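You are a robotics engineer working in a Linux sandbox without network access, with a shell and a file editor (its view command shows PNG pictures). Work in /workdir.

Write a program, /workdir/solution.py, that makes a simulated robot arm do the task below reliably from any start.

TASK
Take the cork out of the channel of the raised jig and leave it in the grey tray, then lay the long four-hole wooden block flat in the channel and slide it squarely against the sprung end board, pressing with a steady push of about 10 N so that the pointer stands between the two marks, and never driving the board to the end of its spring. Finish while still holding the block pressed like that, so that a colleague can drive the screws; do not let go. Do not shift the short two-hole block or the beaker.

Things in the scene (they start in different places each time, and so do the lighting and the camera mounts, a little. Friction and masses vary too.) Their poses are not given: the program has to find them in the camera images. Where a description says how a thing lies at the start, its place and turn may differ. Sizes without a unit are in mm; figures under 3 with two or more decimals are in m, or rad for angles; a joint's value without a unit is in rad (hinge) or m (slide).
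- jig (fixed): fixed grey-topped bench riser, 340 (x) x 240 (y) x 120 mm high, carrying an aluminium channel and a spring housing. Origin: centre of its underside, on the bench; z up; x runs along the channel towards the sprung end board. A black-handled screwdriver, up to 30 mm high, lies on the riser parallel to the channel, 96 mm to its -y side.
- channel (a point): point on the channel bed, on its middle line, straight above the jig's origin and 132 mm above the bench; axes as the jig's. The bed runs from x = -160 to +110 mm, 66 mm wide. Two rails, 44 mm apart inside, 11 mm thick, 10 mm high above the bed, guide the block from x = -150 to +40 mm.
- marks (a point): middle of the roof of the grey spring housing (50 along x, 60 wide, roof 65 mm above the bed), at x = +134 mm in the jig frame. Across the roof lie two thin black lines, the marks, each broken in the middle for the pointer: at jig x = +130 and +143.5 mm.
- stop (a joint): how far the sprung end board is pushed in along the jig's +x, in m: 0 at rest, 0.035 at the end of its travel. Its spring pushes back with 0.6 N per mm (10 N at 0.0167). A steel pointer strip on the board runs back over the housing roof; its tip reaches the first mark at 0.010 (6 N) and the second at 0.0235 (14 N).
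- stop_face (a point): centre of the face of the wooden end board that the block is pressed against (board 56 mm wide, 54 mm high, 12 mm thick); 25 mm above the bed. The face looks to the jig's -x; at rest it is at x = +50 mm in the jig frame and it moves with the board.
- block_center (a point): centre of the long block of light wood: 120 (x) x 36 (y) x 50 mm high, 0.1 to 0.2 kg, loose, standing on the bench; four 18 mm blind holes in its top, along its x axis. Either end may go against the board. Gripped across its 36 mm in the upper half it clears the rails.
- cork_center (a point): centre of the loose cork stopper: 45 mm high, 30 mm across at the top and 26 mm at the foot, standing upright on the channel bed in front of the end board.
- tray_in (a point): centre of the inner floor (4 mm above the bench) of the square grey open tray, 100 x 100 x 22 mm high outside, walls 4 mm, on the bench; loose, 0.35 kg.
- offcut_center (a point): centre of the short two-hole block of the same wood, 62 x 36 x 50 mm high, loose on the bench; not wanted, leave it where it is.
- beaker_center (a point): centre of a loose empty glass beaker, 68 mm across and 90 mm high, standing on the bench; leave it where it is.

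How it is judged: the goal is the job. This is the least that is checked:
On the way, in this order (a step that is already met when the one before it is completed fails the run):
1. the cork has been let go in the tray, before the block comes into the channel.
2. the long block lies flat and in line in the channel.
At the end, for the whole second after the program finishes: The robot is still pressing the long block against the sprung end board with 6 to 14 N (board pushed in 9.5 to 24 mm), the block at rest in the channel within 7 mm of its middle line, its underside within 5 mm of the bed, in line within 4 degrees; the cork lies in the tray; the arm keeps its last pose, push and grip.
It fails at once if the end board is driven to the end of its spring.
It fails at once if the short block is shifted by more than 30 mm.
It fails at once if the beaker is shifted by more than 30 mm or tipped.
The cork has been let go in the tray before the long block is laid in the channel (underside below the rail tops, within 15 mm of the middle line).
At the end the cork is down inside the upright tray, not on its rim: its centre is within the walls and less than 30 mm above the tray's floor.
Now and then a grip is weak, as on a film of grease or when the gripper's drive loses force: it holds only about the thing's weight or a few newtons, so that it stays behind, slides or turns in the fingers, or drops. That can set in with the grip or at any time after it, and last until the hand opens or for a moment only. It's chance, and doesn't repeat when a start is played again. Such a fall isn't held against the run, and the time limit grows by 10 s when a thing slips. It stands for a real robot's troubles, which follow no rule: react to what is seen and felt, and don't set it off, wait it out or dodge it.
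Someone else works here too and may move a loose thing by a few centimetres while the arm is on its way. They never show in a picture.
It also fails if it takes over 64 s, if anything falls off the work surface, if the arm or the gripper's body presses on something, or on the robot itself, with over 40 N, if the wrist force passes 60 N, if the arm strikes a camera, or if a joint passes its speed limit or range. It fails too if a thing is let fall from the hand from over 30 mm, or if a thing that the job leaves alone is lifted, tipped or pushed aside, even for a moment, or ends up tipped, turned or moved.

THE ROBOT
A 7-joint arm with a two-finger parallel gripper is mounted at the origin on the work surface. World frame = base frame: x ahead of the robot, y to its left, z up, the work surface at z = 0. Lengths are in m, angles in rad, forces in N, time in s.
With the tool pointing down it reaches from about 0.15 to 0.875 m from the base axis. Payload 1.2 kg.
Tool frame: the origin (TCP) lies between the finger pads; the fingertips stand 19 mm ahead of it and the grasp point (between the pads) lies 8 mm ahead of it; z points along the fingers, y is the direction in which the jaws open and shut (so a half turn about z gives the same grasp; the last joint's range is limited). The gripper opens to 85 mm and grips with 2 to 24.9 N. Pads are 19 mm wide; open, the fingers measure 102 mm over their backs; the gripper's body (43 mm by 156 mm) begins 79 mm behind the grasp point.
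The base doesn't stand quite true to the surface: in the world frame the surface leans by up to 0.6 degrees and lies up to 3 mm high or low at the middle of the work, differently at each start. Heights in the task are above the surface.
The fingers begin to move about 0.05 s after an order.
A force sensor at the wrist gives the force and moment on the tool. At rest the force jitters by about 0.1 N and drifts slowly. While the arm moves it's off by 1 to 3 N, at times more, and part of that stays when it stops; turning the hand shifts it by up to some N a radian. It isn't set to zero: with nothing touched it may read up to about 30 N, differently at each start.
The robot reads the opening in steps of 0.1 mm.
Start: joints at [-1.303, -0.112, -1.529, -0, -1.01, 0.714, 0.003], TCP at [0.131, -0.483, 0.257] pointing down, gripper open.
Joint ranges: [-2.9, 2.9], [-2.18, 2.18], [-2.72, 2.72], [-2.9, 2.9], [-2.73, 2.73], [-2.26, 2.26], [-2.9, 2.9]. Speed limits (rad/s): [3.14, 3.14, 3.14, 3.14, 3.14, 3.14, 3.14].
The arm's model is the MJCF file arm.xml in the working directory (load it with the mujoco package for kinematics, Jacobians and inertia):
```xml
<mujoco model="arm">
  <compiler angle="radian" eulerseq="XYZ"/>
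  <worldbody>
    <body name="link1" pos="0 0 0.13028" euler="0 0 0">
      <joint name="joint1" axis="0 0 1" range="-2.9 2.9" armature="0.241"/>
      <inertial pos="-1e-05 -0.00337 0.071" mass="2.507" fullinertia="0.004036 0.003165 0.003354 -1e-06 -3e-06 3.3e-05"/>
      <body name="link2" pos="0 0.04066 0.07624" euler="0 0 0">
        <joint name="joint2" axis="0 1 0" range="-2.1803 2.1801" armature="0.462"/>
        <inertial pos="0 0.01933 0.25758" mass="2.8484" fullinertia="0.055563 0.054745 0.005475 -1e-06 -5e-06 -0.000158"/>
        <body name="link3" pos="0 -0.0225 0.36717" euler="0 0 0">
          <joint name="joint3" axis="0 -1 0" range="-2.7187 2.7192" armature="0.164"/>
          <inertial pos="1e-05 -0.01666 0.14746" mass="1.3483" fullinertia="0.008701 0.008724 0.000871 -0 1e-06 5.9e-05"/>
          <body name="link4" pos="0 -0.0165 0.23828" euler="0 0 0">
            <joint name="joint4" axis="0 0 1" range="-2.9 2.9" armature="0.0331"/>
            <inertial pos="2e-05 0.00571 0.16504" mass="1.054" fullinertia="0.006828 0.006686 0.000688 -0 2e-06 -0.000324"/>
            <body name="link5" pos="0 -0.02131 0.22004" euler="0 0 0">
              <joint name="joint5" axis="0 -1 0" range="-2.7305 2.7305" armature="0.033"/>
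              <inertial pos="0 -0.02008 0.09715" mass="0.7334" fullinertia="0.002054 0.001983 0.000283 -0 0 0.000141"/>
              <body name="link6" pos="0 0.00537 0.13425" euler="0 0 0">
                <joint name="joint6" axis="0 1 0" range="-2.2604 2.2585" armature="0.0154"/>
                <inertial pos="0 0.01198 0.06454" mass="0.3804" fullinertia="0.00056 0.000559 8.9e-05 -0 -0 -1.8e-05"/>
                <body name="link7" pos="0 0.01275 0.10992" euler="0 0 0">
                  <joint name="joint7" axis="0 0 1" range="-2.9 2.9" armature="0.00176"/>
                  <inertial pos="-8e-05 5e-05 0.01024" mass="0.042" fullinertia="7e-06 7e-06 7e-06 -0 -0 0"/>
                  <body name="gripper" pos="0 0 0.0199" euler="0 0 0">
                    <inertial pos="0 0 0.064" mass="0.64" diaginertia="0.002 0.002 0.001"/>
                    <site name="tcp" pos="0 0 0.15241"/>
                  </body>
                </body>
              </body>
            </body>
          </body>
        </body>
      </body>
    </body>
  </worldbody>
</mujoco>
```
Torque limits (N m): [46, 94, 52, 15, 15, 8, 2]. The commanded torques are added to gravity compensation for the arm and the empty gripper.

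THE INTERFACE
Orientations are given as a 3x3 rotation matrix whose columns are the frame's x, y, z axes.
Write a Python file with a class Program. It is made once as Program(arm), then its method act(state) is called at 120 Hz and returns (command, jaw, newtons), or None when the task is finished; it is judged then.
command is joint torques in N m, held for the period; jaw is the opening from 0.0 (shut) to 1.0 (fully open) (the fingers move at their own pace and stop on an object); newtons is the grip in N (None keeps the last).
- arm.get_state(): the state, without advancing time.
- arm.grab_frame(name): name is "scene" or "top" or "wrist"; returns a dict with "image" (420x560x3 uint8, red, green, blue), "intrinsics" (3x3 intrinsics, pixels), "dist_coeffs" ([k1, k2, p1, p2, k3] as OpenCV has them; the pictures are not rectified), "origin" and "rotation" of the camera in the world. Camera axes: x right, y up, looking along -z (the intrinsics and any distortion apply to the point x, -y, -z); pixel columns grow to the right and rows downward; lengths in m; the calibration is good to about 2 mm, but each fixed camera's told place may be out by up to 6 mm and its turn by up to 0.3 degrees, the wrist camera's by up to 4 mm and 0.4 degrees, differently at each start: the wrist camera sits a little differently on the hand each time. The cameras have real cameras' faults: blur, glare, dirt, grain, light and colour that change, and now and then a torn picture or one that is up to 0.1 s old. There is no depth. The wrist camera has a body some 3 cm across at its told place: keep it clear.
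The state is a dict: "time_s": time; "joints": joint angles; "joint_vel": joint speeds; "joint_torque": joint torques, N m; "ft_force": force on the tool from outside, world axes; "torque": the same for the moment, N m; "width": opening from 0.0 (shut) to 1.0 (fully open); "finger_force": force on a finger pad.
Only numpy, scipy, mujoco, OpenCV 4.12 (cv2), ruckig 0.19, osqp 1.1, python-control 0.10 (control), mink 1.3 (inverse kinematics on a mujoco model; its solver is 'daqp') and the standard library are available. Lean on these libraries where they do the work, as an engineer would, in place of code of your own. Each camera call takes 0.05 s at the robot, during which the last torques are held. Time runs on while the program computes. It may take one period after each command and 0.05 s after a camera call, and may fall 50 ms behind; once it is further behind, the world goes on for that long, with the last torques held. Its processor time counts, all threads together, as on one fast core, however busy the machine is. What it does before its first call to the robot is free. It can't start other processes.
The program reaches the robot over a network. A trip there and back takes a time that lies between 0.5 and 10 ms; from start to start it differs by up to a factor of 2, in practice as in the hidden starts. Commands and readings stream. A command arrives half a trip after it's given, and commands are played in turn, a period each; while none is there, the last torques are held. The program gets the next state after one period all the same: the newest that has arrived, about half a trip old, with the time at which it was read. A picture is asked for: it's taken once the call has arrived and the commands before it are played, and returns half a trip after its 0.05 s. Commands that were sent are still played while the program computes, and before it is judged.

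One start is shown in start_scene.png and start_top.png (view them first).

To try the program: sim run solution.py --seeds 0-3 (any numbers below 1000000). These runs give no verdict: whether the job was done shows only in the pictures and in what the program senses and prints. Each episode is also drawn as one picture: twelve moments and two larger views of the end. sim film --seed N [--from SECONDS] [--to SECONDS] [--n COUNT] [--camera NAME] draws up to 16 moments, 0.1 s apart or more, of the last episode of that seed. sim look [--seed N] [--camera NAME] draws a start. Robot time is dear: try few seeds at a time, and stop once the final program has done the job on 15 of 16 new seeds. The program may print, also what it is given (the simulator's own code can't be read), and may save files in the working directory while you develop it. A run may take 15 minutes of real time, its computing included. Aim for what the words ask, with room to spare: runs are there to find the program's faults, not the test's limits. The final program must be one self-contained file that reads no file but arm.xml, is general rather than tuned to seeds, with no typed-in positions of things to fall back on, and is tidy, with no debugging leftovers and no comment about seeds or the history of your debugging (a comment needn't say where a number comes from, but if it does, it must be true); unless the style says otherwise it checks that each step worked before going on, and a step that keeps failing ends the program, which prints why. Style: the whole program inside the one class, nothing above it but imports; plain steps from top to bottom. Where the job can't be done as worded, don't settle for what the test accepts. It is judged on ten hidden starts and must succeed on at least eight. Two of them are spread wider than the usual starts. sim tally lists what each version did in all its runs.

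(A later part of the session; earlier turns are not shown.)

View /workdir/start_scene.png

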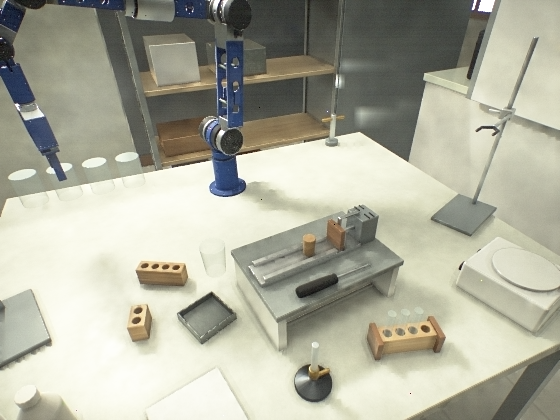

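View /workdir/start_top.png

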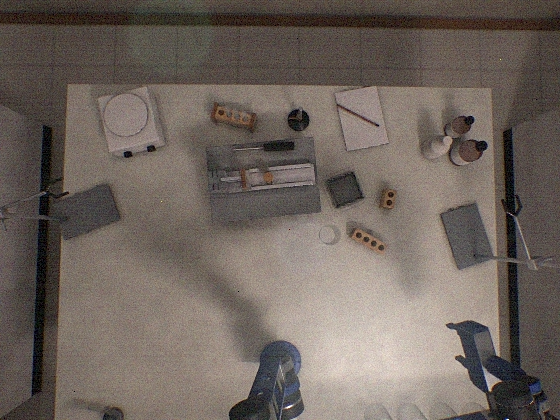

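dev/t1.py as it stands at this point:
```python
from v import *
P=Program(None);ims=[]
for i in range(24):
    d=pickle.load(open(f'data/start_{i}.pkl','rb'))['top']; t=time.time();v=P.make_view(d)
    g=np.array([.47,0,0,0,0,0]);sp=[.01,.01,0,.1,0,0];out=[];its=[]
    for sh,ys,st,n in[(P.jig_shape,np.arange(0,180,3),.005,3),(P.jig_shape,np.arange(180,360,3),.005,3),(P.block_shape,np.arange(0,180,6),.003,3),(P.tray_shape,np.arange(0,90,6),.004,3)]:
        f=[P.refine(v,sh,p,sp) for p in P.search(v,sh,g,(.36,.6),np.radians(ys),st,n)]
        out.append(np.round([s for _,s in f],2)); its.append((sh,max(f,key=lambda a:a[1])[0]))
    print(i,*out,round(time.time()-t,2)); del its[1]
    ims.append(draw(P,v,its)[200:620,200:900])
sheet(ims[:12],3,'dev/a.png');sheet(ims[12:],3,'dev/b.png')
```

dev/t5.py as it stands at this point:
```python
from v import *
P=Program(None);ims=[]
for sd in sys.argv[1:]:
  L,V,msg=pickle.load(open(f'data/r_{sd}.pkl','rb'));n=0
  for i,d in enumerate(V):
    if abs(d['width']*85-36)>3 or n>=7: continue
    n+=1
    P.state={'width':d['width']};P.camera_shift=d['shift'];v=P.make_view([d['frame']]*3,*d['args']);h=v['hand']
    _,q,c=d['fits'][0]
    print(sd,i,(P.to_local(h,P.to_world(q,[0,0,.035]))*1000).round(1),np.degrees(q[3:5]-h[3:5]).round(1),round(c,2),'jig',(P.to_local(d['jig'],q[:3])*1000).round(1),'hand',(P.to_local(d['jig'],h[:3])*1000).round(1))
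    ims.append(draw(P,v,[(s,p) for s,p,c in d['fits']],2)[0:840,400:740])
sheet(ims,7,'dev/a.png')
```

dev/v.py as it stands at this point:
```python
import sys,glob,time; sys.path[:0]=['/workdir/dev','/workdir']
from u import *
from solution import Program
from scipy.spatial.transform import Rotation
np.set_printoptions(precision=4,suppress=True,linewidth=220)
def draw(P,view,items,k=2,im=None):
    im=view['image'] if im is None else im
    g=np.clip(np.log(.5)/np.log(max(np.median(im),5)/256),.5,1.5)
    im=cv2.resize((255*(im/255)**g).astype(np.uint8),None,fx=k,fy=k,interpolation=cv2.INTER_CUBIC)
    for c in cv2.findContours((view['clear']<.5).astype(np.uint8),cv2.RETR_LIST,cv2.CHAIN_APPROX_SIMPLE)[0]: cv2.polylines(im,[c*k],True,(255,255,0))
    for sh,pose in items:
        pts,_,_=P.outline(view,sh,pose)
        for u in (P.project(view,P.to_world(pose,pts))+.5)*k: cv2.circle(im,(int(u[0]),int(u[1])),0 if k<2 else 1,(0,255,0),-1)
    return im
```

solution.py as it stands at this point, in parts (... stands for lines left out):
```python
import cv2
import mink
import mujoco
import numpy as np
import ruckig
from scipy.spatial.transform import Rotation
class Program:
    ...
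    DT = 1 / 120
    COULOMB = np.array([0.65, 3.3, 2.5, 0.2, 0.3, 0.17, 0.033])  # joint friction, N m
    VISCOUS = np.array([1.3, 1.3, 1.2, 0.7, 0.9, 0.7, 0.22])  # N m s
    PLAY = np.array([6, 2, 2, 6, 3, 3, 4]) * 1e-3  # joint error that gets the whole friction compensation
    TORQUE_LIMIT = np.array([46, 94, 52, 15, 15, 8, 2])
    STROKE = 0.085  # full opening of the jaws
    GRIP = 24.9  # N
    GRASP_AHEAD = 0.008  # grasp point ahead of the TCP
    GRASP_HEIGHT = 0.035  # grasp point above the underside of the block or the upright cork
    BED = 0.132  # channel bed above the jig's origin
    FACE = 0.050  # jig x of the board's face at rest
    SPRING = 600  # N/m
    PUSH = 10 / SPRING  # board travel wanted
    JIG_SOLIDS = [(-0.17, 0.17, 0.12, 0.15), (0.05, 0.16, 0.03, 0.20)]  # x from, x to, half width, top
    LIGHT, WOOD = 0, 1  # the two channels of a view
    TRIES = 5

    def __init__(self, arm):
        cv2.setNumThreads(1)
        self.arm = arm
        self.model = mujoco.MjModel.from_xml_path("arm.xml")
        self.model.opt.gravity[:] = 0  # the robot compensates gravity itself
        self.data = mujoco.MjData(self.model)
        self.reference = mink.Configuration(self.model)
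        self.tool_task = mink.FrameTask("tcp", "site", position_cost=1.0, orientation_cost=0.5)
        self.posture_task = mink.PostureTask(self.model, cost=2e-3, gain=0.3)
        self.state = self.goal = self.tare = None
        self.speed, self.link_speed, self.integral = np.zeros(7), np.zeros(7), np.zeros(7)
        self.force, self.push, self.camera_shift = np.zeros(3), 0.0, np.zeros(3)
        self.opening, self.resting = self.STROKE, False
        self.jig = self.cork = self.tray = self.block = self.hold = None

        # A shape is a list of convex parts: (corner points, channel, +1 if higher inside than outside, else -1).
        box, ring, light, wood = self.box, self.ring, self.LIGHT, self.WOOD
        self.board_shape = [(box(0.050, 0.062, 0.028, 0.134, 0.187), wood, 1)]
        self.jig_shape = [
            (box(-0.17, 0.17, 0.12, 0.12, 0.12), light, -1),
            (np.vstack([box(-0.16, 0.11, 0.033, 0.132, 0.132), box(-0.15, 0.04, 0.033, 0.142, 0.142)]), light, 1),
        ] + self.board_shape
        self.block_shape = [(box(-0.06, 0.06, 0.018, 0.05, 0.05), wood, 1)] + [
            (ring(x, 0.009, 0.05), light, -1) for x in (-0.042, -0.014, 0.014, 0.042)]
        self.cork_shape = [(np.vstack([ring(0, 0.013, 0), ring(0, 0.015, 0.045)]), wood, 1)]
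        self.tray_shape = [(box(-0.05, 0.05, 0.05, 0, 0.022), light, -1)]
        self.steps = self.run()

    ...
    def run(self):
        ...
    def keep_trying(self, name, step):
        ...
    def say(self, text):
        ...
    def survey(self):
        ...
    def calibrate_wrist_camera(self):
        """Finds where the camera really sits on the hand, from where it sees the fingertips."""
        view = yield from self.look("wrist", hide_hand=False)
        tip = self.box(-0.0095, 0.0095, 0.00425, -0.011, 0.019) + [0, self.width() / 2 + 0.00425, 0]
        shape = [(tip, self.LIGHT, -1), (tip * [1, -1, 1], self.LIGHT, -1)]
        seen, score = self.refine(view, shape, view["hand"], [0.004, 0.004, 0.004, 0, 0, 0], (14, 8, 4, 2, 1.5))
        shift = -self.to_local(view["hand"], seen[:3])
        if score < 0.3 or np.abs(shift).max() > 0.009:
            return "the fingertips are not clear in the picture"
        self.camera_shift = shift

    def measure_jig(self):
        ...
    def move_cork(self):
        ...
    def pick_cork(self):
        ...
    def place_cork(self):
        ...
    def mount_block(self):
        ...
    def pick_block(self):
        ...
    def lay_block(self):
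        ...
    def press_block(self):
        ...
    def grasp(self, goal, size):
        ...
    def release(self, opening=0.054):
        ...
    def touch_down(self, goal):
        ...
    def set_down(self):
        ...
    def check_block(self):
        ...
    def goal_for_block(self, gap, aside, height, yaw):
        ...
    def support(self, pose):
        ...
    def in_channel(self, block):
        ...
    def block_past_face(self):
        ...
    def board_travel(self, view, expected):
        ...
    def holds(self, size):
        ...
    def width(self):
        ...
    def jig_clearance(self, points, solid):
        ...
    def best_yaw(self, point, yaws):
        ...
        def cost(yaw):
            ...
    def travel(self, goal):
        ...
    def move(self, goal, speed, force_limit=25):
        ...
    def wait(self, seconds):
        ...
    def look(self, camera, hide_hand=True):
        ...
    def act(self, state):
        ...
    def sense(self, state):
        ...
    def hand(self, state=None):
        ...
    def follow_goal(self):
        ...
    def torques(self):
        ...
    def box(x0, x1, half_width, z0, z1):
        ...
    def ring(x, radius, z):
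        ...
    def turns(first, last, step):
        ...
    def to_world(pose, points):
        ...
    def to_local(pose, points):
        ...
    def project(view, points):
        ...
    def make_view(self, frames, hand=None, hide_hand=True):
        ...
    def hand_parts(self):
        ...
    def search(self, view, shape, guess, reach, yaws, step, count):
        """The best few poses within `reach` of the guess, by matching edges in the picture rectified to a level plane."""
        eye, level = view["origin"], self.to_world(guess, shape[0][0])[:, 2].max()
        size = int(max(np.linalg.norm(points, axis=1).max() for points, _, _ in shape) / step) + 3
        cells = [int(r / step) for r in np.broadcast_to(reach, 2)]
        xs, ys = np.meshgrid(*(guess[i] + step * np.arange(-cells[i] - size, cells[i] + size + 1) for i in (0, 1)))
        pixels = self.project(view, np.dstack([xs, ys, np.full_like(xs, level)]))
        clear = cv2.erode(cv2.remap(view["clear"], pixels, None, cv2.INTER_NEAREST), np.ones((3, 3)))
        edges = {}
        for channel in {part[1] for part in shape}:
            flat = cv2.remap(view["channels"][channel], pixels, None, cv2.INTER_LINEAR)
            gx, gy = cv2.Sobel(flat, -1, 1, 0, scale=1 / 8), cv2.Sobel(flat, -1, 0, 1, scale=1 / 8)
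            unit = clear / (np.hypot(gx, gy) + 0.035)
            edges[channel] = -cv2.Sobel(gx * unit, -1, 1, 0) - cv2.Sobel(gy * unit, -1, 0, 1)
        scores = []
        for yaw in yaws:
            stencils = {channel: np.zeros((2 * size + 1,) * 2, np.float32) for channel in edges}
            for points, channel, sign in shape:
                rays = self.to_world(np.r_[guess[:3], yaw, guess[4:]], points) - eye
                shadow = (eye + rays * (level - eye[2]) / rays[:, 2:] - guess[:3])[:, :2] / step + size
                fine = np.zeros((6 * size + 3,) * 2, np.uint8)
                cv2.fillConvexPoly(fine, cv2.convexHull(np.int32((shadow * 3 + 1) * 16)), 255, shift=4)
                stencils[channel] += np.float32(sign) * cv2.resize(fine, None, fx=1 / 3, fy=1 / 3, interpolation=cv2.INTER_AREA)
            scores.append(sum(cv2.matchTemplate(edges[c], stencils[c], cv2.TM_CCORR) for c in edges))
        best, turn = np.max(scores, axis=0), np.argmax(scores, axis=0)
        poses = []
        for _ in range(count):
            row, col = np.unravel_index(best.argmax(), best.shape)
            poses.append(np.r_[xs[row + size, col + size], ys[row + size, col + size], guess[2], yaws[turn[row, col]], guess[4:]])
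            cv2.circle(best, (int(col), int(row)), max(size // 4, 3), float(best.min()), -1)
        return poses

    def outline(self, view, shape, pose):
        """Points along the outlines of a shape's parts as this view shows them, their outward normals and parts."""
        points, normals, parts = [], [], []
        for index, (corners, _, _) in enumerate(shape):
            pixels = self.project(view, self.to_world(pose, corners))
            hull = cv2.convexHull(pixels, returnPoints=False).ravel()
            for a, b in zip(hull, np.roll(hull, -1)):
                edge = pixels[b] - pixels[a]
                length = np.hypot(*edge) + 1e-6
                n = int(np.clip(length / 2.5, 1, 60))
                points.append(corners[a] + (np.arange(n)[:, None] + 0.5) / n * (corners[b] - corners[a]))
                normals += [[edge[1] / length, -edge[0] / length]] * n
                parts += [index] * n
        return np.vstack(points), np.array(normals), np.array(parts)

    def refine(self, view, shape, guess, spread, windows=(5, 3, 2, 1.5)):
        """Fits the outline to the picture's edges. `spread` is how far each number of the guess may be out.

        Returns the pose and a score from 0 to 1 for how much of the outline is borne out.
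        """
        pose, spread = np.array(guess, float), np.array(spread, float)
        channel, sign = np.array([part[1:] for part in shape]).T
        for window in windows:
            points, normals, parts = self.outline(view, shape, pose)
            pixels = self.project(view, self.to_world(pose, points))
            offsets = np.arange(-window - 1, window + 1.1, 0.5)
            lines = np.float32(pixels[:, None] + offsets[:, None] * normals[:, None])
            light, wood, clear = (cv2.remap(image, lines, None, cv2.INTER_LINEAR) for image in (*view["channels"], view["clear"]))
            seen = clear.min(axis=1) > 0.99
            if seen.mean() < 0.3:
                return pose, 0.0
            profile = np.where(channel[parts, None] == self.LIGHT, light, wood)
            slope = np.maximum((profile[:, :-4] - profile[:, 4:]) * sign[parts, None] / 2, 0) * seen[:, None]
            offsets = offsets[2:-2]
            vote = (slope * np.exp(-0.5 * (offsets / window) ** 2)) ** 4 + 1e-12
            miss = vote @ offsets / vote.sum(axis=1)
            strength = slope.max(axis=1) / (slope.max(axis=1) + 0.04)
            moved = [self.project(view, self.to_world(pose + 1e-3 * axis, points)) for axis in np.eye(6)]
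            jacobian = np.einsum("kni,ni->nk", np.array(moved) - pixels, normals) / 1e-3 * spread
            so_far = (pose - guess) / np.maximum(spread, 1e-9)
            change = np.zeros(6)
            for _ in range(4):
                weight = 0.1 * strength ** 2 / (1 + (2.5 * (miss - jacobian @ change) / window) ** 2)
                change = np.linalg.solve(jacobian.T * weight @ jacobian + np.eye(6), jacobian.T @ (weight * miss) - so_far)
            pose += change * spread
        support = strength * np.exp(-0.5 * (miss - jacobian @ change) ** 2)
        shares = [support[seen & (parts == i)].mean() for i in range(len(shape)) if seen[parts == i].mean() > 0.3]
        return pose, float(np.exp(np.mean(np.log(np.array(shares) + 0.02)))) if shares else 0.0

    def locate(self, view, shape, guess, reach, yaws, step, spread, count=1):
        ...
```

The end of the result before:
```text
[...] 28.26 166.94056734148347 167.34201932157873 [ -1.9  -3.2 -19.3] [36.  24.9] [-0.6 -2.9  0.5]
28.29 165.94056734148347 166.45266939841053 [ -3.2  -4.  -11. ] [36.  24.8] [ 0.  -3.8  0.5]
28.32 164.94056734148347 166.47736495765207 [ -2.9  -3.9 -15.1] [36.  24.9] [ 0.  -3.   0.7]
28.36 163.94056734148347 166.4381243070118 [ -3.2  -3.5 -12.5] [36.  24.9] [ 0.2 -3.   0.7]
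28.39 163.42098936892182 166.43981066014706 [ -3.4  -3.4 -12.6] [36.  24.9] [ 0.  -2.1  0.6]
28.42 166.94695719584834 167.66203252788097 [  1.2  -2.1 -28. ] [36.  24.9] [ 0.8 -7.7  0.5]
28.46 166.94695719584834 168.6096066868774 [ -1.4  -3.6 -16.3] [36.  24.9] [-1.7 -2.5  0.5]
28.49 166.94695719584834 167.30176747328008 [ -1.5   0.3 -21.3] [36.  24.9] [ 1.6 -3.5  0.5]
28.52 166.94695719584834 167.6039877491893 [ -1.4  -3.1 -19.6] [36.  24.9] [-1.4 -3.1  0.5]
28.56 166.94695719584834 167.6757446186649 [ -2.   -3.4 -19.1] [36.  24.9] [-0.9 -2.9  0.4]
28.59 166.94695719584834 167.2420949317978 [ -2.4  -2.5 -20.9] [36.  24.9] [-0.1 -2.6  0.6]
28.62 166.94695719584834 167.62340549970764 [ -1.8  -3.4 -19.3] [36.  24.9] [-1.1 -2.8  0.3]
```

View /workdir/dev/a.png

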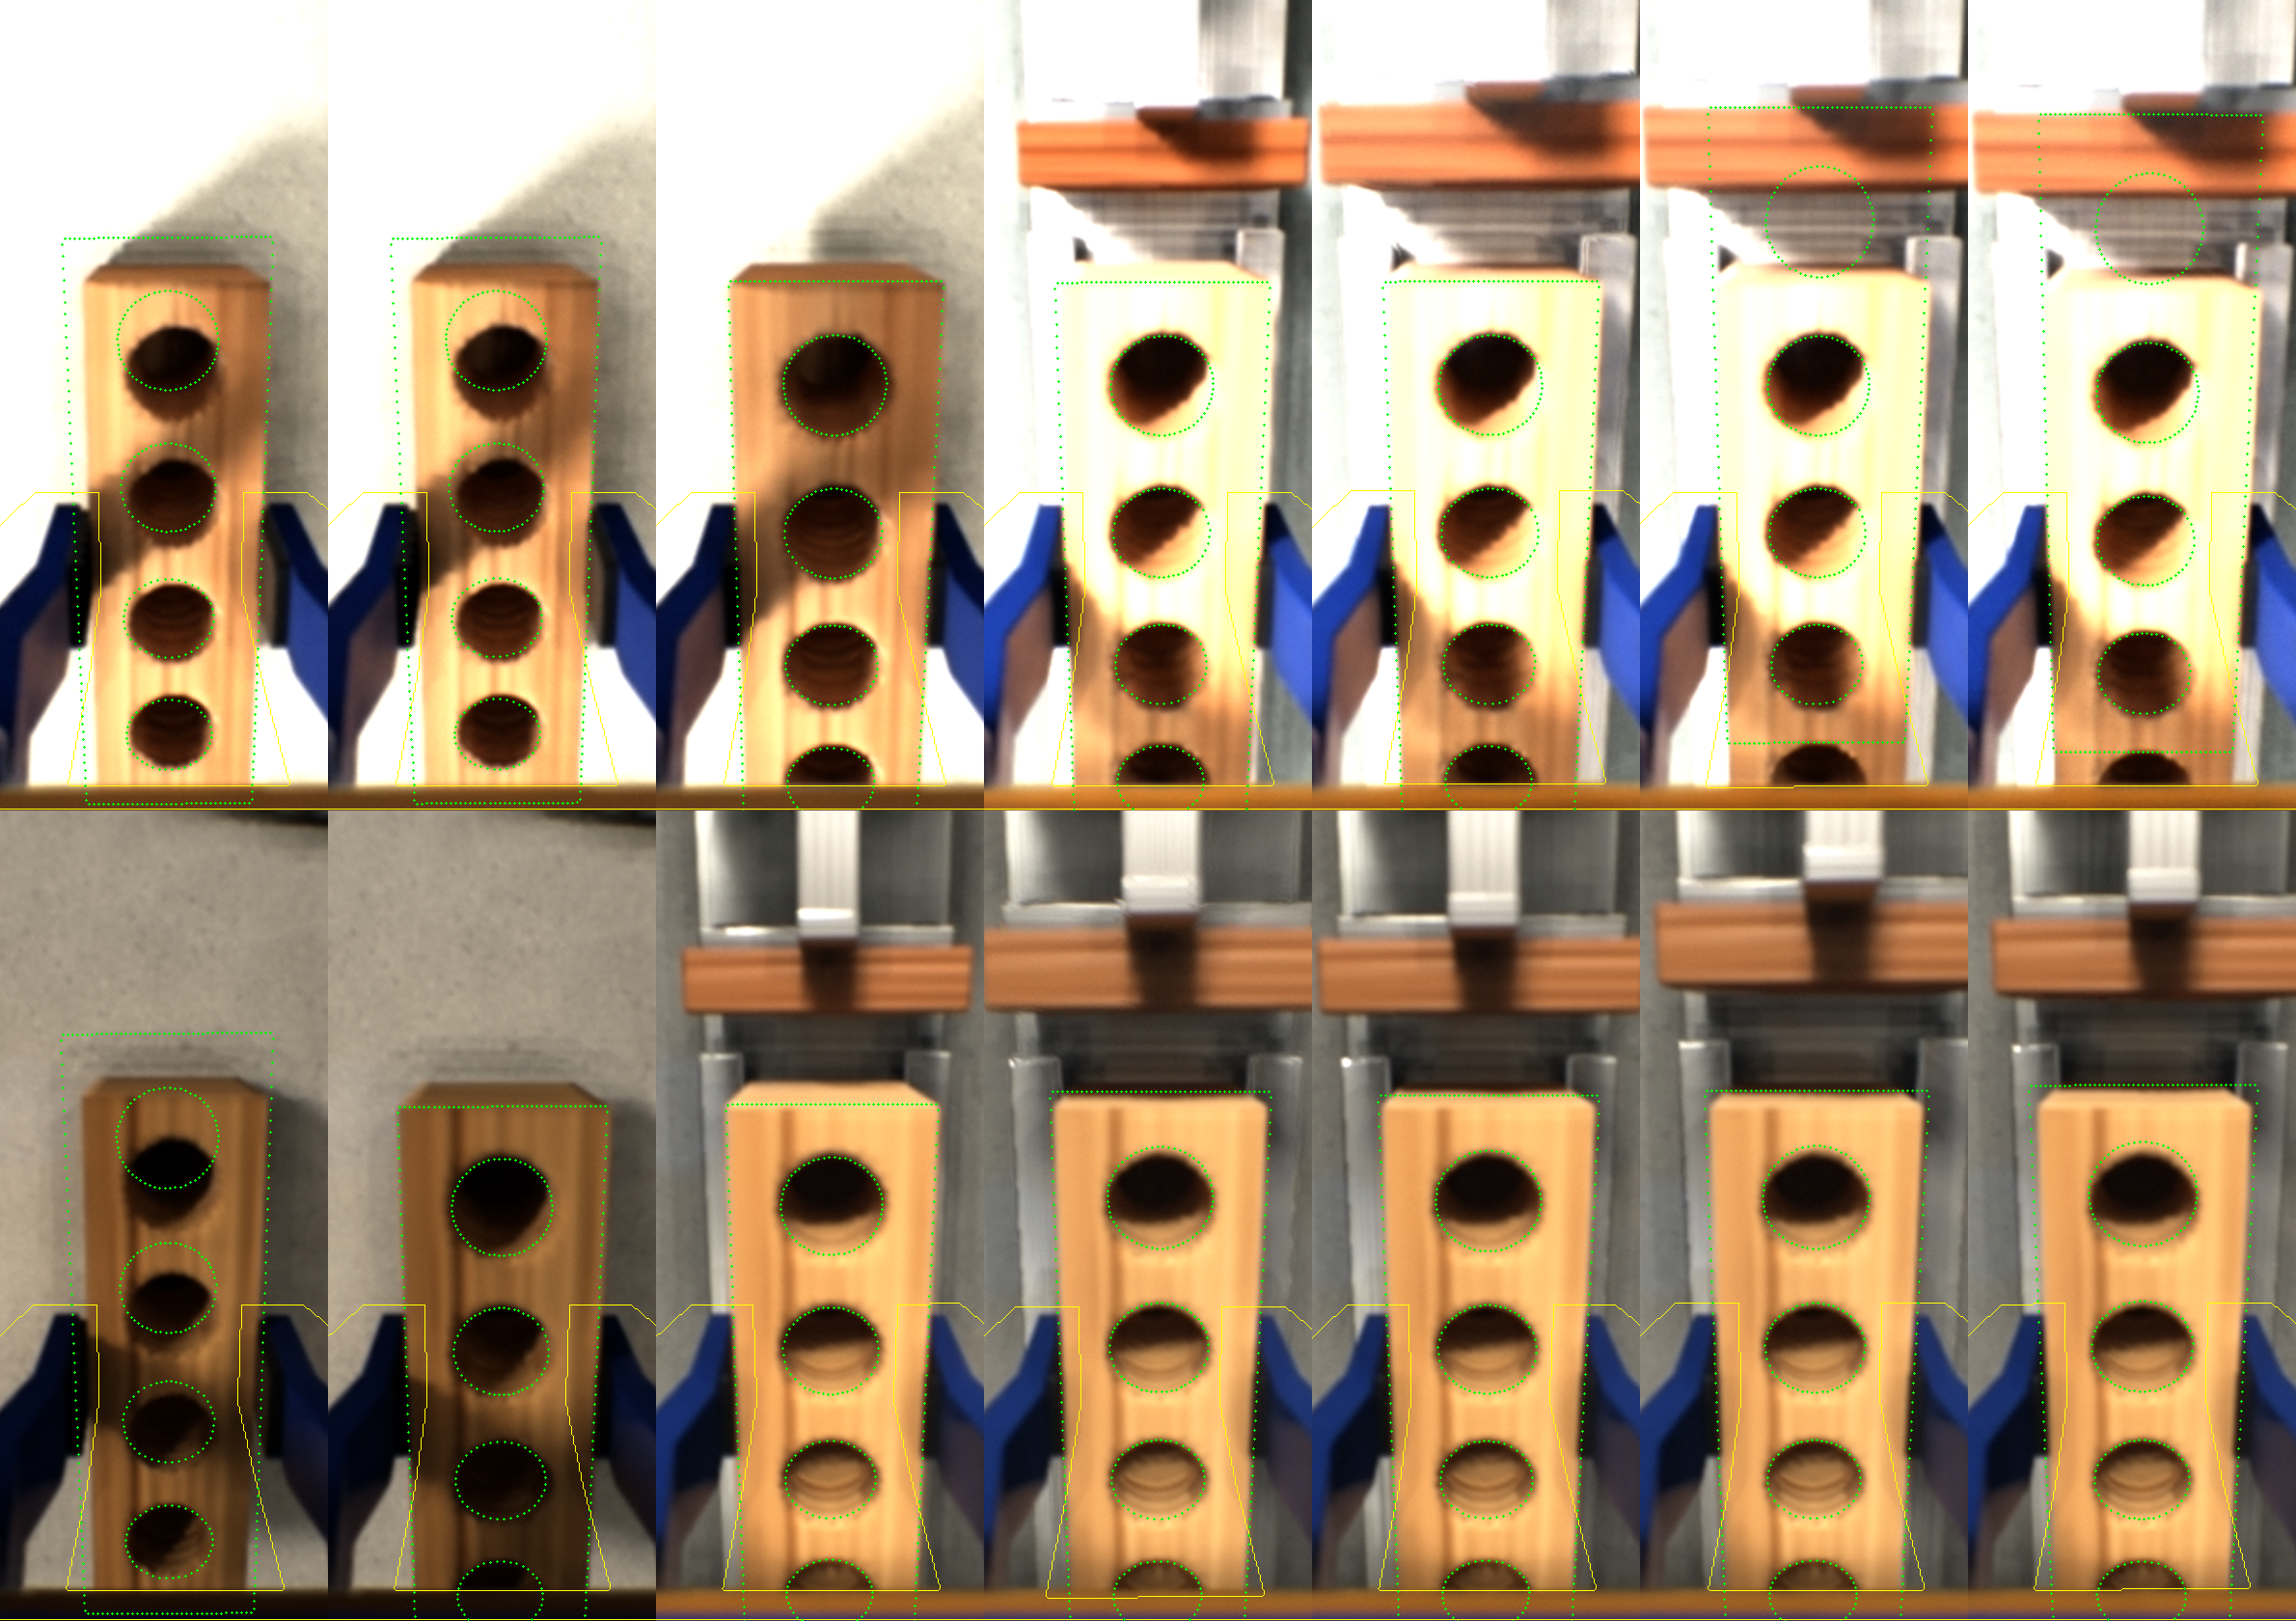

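```bash
cd /workdir; python - <<'E'
import pickle,numpy as np
np.set_printoptions(precision=1,suppress=True,linewidth=200)
for sd,t0,t1 in[(1,6.5,7.3),(0,16.6,19.2),(0,23,24.6),(2,16.9,18.6)]:
  L,V,m=pickle.load(open(f'data/r_{sd}.pkl','rb'));L=np.array(L);print(sd)
  for r in L[(L[:,0]>t0)&(L[:,0]<t1)][::10]: print(round(r[0],2),round(r[7]*1000,1),r[11:14],r[14:16])
E
python - <<'E'
s=open('solution.py').read()
def R(a,b):
    global s
    assert s.count(a)==1,a
    s=s.replace(a,b)
R("""    LIGHT, WOOD = 0, 1  # the two channels of a view
""","""    # How each kind of part shows: in which channel of a view, and whether higher (1) or lower (-1) than its surround.
    LOOKS = {"bright": (0, 1), "dark": (0, -1), "hole": (0, -1), "wood": (1, 1)}
""")
R("""(corner points, channel, +1 if higher inside than outside, else -1).
        box, ring, light, wood = self.box, self.ring, self.LIGHT, self.WOOD""","""(corner points, kind).
        box, ring = self.box, self.ring""")
s=s.replace("(ring(x, 0.009, 0.05), light, -1)",'(ring(x, 0.009, 0.05), "hole")').replace(", wood, 1)",', "wood")').replace(", light, -1)",', "dark")').replace(", light, 1)",', "bright")').replace(", self.LIGHT, -1)",', "dark")')
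R("for points, _, _ in shape","for points, _ in shape")
R("{part[1] for part in shape}","{self.LOOKS[kind][0] for _, kind in shape}")
R("""            for points, channel, sign in shape:
""","""            for points, kind in shape:
                channel, sign = self.LOOKS[kind]
""")
R("""        for index, (corners, _, _) in enumerate(shape):
            pixels = self.project(view, self.to_world(pose, corners))
""","""        for index, (corners, kind) in enumerate(shape):
            placed = self.to_world(pose, corners)
            pixels = self.project(view, placed)
""")
R("""                edge = pixels[b] - pixels[a]
""","""                outward, sight = (placed[a] + placed[b]) / 2 - placed.mean(axis=0), view["origin"] - placed[a]
                if kind == "hole" and outward @ sight < -0.1 * np.linalg.norm(outward) * sight[2]:
                    continue  # on the far side of a hole its wall shows, and may be as bright as the top
                edge = pixels[b] - pixels[a]
""")
R("np.array([part[1:] for part in shape]).T","np.array([self.LOOKS[kind] for _, kind in shape]).T")
R("np.where(channel[parts, None] == self.LIGHT, light, wood)","np.where(channel[parts, None], wood, light)")
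R("""        shares = [support[seen & (parts == i)].mean() for i in range(len(shape)) if seen[parts == i].mean() > 0.3]
        return pose, float(np.exp(np.mean(np.log(np.array(shares) + 0.02)))) if shares else 0.0""",
"""        shares = [support[seen & (parts == i)].mean() if seen[parts == i].mean() > 0.25 else 0.3 for i in range(len(shape))]
        return pose, np.exp(np.log(np.add(shares, 0.02)).mean())""")
open('solution.py','w').write(s)
E
sed -i 's/^def draw(P,view,items,k=2,im=None):/&\n    items=[([(p[0],p[1] if isinstance(p[1],str) else "dark") for p in s],q) for s,q in items]/' dev/v.py
cat > dev/t6.py <<'E'
from v import *
P=Program(None)
for sd in sys.argv[1:]:
  L,V,msg=pickle.load(open(f'data/r_{sd}.pkl','rb'));n=0
  for i,d in enumerate(V):
    if abs(d['width']*85-36)>3 or n>=9: continue
    n+=1
    P.state={'width':d['width']};P.camera_shift=d['shift'];v=P.make_view([d['frame']]*3,*d['args']);h=v['hand'];o=[]
    for w in [(10,6,3,2,2)]:
      for sh in (P.block_shape,P.block_shape[1:]):
        q,c=P.refine(v,sh,np.r_[P.to_world(h,[0,0,-.035]),h[3:]],[.004,.003,.003,.02,.02,0],w)
        o+=[(P.to_local(h,P.to_world(q,[0,0,.035]))*1000).round(1),np.degrees(q[3:5]-h[3:5]).round(1),round(c,2),'|']
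    print(sd,i,*o)
E
python dev/t6.py 0 1 2 3 4 6; python dev/t1.py | cut -c1-100
```

```text
1
6.51 163.3 [-2.6 -5.9 -5.6] [36.6  0. ]
6.59 163.3 [-2.7 -5.8 -5.8] [28.2 24.9]
6.68 163.3 [-2.7 -5.9 -5.7] [28.1 24.9]
6.76 163.3 [-2.7 -5.7 -5.6] [28.1 24.9]
6.84 163.3 [-2.7 -5.7 -6.1] [29.   1.4]
6.92 166.0 [-4.1 -5.3 -6.7] [29.4  0.7]
7.01 175.7 [-3.7 -5.8 -6.5] [29.4  0.7]
7.09 188.2 [-3.  -5.3 -5.6] [24.5  0. ]
7.18 198.5 [-3.6 -5.1 -5.5] [5.6 0. ]
7.26 202.7 [-2.8 -6.2 -5.5] [1. 0.]
0
16.61 35.5 [  1.1  10.5 -21.3] [54.  0.]
16.69 35.4 [  0.7  10.8 -21.5] [51.9  0. ]
16.77 35.4 [  0.8  10.6 -21.4] [43.  0.]
16.86 35.6 [  1.5  10.6 -21.5] [36.  24.9]
16.94 35.6 [  1.1  10.5 -20.5] [36.  24.9]
17.02 35.6 [  1.1  10.4 -20.5] [36.  24.9]
17.11 35.5 [  1.3  10.7 -20.3] [36.1  7.7]
17.19 35.6 [  1.3  10.5 -22. ] [36.1  7.3]
17.27 38.6 [  1.3  10.2 -22.2] [36.1  7.2]
17.36 45.7 [  0.5   9.7 -22.2] [36.1  7.2]
17.44 51.6 [  0.8   9.9 -22.5] [36.1  7.2]
17.52 53.1 [  0.9  10.3 -22.4] [36.1  7.2]
17.61 53.4 [  0.8  10.4 -22.2] [36.1  7.2]
17.69 53.5 [  0.8  10.2 -22.3] [36.1  7.2]
17.92 53.5 [  0.7  10.3 -22.1] [36.1  7.2]
18.01 53.2 [  0.8  10.3 -20.8] [36.1  7.2]
18.09 51.8 [  0.6  10.1 -20.3] [36.1  7.2]
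18.18 49.4 [  0.8   9.8 -21.2] [36.1  7.2]
18.26 46.6 [  0.7  10.  -20.8] [36.1  7.2]
18.34 43.8 [  0.9  10.2 -20. ] [36.1  7.2]
18.42 41.1 [  0.4  10.6 -20.1] [36.1  7.2]
18.51 38.4 [  0.8  10.5 -20.7] [36.1  7.2]
18.59 35.7 [  0.3  10.7 -20.1] [36.1  7.2]
18.68 33.9 [  1.1  10.5 -20.9] [36.1  7.2]
18.76 33.9 [  0.7  10.3 -21.7] [36.1  7.2]
18.84 34.0 [  0.8  10.8 -21.4] [42.4  0. ]
18.92 34.0 [  1.3  10.7 -21.2] [51.1  0. ]
19.01 34.0 [  0.9  10.3 -21.5] [53.5  0. ]
19.09 34.0 [  0.9  10.2 -21.5] [54.  0.]
19.18 34.0 [  1.   10.6 -21.1] [54.  0.]
0
23.01 35.7 [  0.7  10.7 -21. ] [48.8  0. ]
23.09 35.7 [  0.9  10.5 -21.2] [38.8  0. ]
23.18 35.7 [  0.7  10.3 -21.1] [36.  24.9]
23.26 35.7 [  1.   10.4 -20.9] [36.  24.9]
23.34 35.7 [  1.1  10.4 -20.9] [36.1  8.5]
23.42 35.7 [  1.1  10.4 -20.9] [36.1  5.2]
23.51 36.3 [  0.6  11.4 -22.6] [36.1  5.2]
23.59 41.4 [  2.6  11.3 -21.4] [36.1  5.2]
23.68 48.6 [ -1.2  10.8 -21.7] [36.1  5.2]
23.76 52.7 [  0.9  10.9 -21.2] [36.1  5.2]
23.84 53.3 [  1.2  10.6 -21.7] [36.1  5.2]
23.92 53.4 [  1.1  10.5 -21.9] [36.1  5.2]
24.16 53.5 [  1.   10.6 -21.7] [36.1  5.2]
24.24 53.4 [  1.3  10.5 -20.8] [36.1  5.2]
24.32 52.6 [  0.9  10.2 -20. ] [36.1  5.2]
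24.41 50.6 [  0.8  10.2 -20.6] [36.1  5.2]
24.49 48.0 [  0.6   9.9 -20.8] [36.1  5.2]
24.58 45.3 [  1.3  10.3 -20.5] [36.1  5.2]
2
16.91 30.9 [ -1.   -3.3 -17.4] [54.  0.]
16.99 31.0 [ -0.9  -3.  -18. ] [54.  0.]
17.08 30.9 [ -0.8  -2.7 -18.1] [50.4  0. ]
17.16 30.8 [ -1.5  -2.9 -18.2] [40.9  0. ]
17.24 30.9 [ -1.1  -2.8 -18. ] [36.  24.9]
17.32 30.9 [ -1.   -2.8 -17.9] [36.  24.9]
17.41 30.9 [ -1.1  -2.6 -17.7] [36.1 10.5]
17.49 30.9 [ -1.   -2.8 -18.1] [36.1  2.6]
17.58 31.1 [ -0.7  -2.7 -19.2] [36.1  2.5]
17.66 35.4 [ -2.   -3.2 -18.6] [36.1  2.5]
17.74 42.8 [ -1.4  -4.2 -19.2] [36.1  2.5]
17.82 47.8 [ -0.6  -2.5 -17.9] [36.1  2.5]
17.91 48.7 [ -1.2  -3.  -18.3] [36.1  2.5]
17.99 48.9 [ -1.2  -2.9 -18.4] [36.1  2.5]
18.23 49.0 [ -1.1  -2.8 -18.3] [36.1  2.5]
18.31 48.9 [ -0.9  -2.6 -17.7] [36.1  2.5]
18.39 48.1 [ -1.   -3.4 -18.1] [36.1  2.5]
18.48 46.2 [ -0.5  -2.5 -17.9] [36.1  2.5]
18.56 43.7 [ -1.   -2.4 -18.2] [36.1  2.5]
0 8 [ 2.9  1.5 -4.2] [-0.2  0. ] 0.32 | [ 1.6  0.3 -1.6] [-0.   0.1] 0.26 |
0 11 [ 2.7  1.5 -4.2] [-0.3 -0. ] 0.32 | [ 1.7  0.3 -1.7] [-0.   0.1] 0.25 |
0 14 [ 1.  -0.3 -0.6] [-0.2 -0.1] 0.73 | [ 0.8 -0.2 -1. ] [-0.1 -0. ] 0.83 |
0 15 [ 0.5 -0.4 -1.4] [ 0.2 -0.1] 0.6 | [ 0.6 -0.3 -1.4] [ 0.2 -0.1] 0.8 |
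0 16 [ 0.3  0.4 -1.3] [ 0.1 -0.1] 0.59 | [ 0.3  0.5 -1.3] [ 0.2 -0.1] 0.8 |
0 17 [ 0.6 -0.8 -1.5] [ 0.2 -0.1] 0.59 | [ 0.6 -0.7 -1.4] [ 0.2 -0.1] 0.8 |
0 20 [-0.4 -0.4 -0.4] [-0.1 -0.1] 0.61 | [-0.4 -0.4 -0.4] [-0.1 -0.2] 0.81 |
0 23 [-0.5 -0.3 -0.6] [-0.1 -0.2] 0.62 | [-0.5 -0.4 -0.7] [-0.  -0.2] 0.81 |
1 10 [ 0.  -0.2 -1.1] [0.1 0.2] 0.78 | [ 0.7 -0.1 -0.1] [ 0.2 -0. ] 0.84 |
1 11 [ 0.3 -0.1 -0.3] [ 0.2 -0. ] 0.76 | [ 0.2  0.2 -0.5] [0.5 0.2] 0.83 |
1 12 [ 0.4 -0.4 -0.6] [ 0.3 -0. ] 0.75 | [ 0.3 -0.2 -0.8] [0.5 0.1] 0.83 |
1 13 [ 0.4 -0.7 -0.5] [ 0.2 -0. ] 0.76 | [ 0.3 -0.5 -0.7] [0.5 0.2] 0.83 |
1 14 [-0.  -0.1 -0.6] [ 0.3 -0. ] 0.76 | [ 0.   0.  -0.6] [0.4 0.1] 0.84 |
1 19 [-2.  -0.4 -2. ] [-0.2 -0.9] 0.71 | [-2.8 -0.1 -3.2] [ 0.4 -0.7] 0.82 |
2 9 [ 1.9  0.2 -4.5] [0.3 0.2] 0.29 | [ 1.8  0.1 -1.3] [-0.   0.2] 0.29 |
2 12 [-0.8 -0.2 -1. ] [-0.  -0.2] 0.74 | [-0.8 -0.  -1. ] [ 0.4 -0.2] 0.83 |
2 13 [-0.3 -0.2 -0.6] [ 0.1 -0.6] 0.72 | [-0.3 -0.1 -0.6] [ 0.1 -0.4] 0.81 |
2 14 [ 0.7 -0.8 -0.2] [ 0.  -0.7] 0.68 | [ 0.2 -0.8 -1. ] [ 0.1 -0.4] 0.78 |
2 15 [ 0.1 -0.3  0.1] [ 0.1 -0.7] 0.7 | [-0.3 -0.2 -0.6] [ 0.1 -0.4] 0.8 |
2 16 [-0.  -0.1  0.1] [-0.  -0.7] 0.69 | [-0.4  0.  -0.6] [ 0.1 -0.4] 0.8 |
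2 17 [-0.1 -0.4 -0.1] [ 0.  -0.6] 0.71 | [-0.4 -0.3 -0.6] [ 0.  -0.4] 0.81 |
2 18 [ 0.2 -0.1  0. ] [ 0.1 -0.7] 0.69 | [-0.3 -0.1 -0.8] [ 0.1 -0.4] 0.8 |
2 21 [-1.9 -0.5 -3.6] [-0.  -1.1] 0.68 | [-2.  -0.4 -3.9] [-0.1 -1. ] 0.78 |
3 9 [-0.1 -0.1 -1.2] [ 0.2 -0.5] 0.75 | [-0.3  0.  -1.5] [ 0.3 -0.2] 0.83 |
3 10 [-0.3 -0.2 -1.3] [-0.  -0.4] 0.74 | [-0.4 -0.4 -1.4] [-0.  -0.3] 0.81 |
3 11 [ 0.3 -1.2 -0.7] [ 0.  -0.4] 0.7 | [-0.3 -1.4 -1.6] [-0.  -0.3] 0.79 |
3 12 [ 0.2 -0.1 -0.5] [ 0.  -0.4] 0.71 | [-0.3 -0.3 -1.4] [ 0.  -0.3] 0.81 |
3 13 [-0.7 -0.5 -1.9] [-0.1 -0.2] 0.75 | [-0.4 -0.6 -1.4] [-0.  -0.3] 0.82 |
3 14 [-0.9 -0.5 -2.1] [-0.1 -0.2] 0.76 | [-0.4 -0.6 -1.4] [-0.  -0.3] 0.82 |
4 8 [ 1.  -0.2  0.2] [ 0.  -0.1] 0.64 | [ 0.6 -0.2 -0.5] [ 0.1 -0.2] 0.67 |
4 9 [ 0.7 -0.  -0.3] [ 0. -0.] 0.62 | [ 0.4 -0.  -0.8] [ 0.  -0.1] 0.82 |
4 10 [ 1.2 -0.5 -0.3] [ 0.1 -0.1] 0.73 | [ 0.7 -0.5 -1.2] [-0.  -0.1] 0.83 |
4 11 [ 1.1 -0.3  0.1] [ 0.  -0.1] 0.61 | [ 0.6 -0.3 -0.8] [-0.  -0.1] 0.83 |
4 12 [ 0.3 -0.2 -0.8] [ 0.1 -0.1] 0.6 | [ 0.3 -0.2 -0.9] [ 0.  -0.1] 0.65 |
4 13 [ 0.2 -0.2 -1. ] [ 0.1 -0.1] 0.59 | [ 0.2 -0.1 -1. ] [ 0.  -0.1] 0.65 |
6 8 [ 0.3 -0.2 -0.7] [-0.   0.2] 0.67 | [ 0.8  0.1 -0. ] [0.3 0.1] 0.71 |
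6 9 [ 0.6  0.  -0.2] [0.  0.1] 0.68 | [ 0.6  0.3 -0.1] [0.4 0.1] 0.72 |
6 10 [ 0.7 -0.8 -0.1] [0. 0.] 0.69 | [ 0.8 -0.6 -0.1] [0.4 0.1] 0.72 |
6 11 [ 0.6 -0.4 -0.4] [0.  0.1] 0.68 | [ 0.8 -0.1 -0.2] [0.4 0.1] 0.72 |
6 12 [ 0.6 -0.1 -0.1] [0. 0.] 0.62 | [ 0.5  0.1 -0.2] [0.4 0.1] 0.73 |
6 13 [ 0.5 -0.2 -0.1] [ 0.  -0.1] 0.61 | [ 0.4  0.1 -0.3] [0.4 0. ] 0.71 |
0 [0.6  0.35 0.21] [0.27 0.21 0.17] [0.85 0.7  0.65] [0.79 0.57 0.42] 0.48
1 [0.75 0.3  0.25] [0.61 0.29 0.27] [0.86 0.69 0.63] [0.85 0.69 0.54] 0.47
2 [0.77 0.34 0.26] [0.52 0.35 0.29] [0.85 0.8  0.7 ] [0.85 0.64 0.5 ] 0.46
3 [0.21 0.19 0.65] [0.25 0.18 0.19] [0.88 0.74 0.62] [0.84 0.59 0.48] 0.44
4 [0.71 0.45 0.18] [0.37 0.2  0.27] [0.83 0.63 0.53] [0.81 0.44 0.56] 0.4
5 [0.68 0.28 0.19] [0.32 0.26 0.26] [0.87 0.72 0.68] [0.83 0.59 0.56] 0.43
6 [0.78 0.53 0.38] [0.31 0.33 0.47] [0.87 0.7  0.63] [0.81 0.59 0.56] 0.4
7 [0.7  0.28 0.22] [0.25 0.19 0.42] [0.85 0.73 0.53] [0.83 0.63 0.54] 0.45
8 [0.78 0.53 0.31] [0.31 0.28 0.5 ] [0.86 0.71 0.65] [0.84 0.62 0.58] 0.45
9 [0.67 0.48 0.28] [0.34 0.45 0.35] [0.86 0.71 0.68] [0.76 0.62 0.64] 0.42
10 [0.73 0.46 0.25] [0.36 0.34 0.23] [0.82 0.75 0.66] [0.79 0.57 0.48] 0.43
11 [0.66 0.19 0.24] [0.28 0.19 0.21] [0.81 0.67 0.38] [0.85 0.6  0.47] 0.41
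12 [0.71 0.28 0.33] [0.56 0.25 0.26] [0.83 0.64 0.63] [0.82 0.53 0.61] 0.42
13 [0.69 0.29 0.42] [0.5  0.32 0.27] [0.84 0.79 0.66] [0.85 0.47 0.52] 0.45
14 [0.71 0.24 0.22] [0.22 0.3  0.21] [0.86 0.74 0.79] [0.82 0.59 0.57] 0.44
15 [0.78 0.23 0.27] [0.34 0.23 0.46] [0.85 0.78 0.77] [0.86 0.59 0.64] 0.43
16 [0.68 0.36 0.28] [0.32 0.33 0.19] [0.84 0.76 0.49] [0.84 0.61 0.54] 0.43
17 [0.72 0.21 0.39] [0.41 0.23 0.27] [0.88 0.78 0.68] [0.85 0.61 0.62] 0.43
18 [0.71 0.25 0.29] [0.33 0.37 0.35] [0.87 0.75 0.44] [0.78 0.6  0.57] 0.44
19 [0.71 0.22 0.22] [0.54 0.2  0.2 ] [0.84 0.65 0.43] [0.86 0.59 0.51] 0.45
20 [0.75 0.28 0.2 ] [0.54 0.32 0.19] [0.86 0.77 0.45] [0.87 0.53 0.53] 0.43
21 [0.67 0.21 0.2 ] [0.29 0.22 0.2 ] [0.84 0.76 0.78] [0.86 0.55 0.57] 0.42
22 [0.71 0.22 0.22] [0.26 0.31 0.28] [0.83 0.77 0.67] [0.86 0.65 0.6 ] 0.39
23 [0.29 0.72 0.16] [0.23 0.34 0.16] [0.83 0.71 0.74] [0.76 0.59 0.59] 0.4
```

```bash
cd /workdir; sim film --seed 4 --from 24.5 --to 27 --n 8 --camera wrist
```

View /workdir/pics/film_31_4.png

```text
picture: /workdir/pics/part_0_4.png
```

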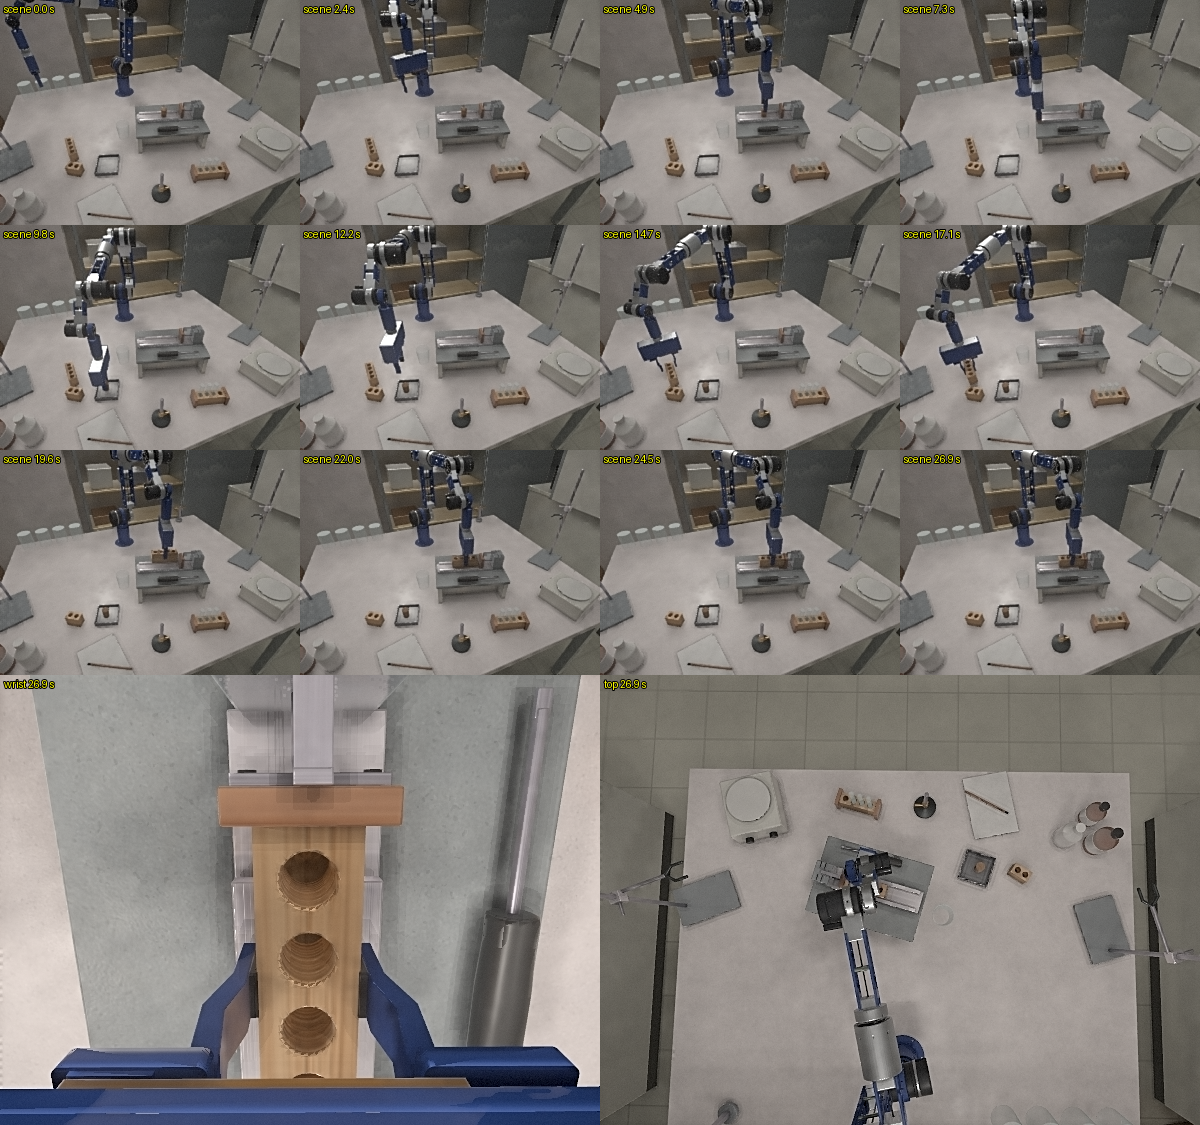

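View /workdir/pics/part_0_4.png

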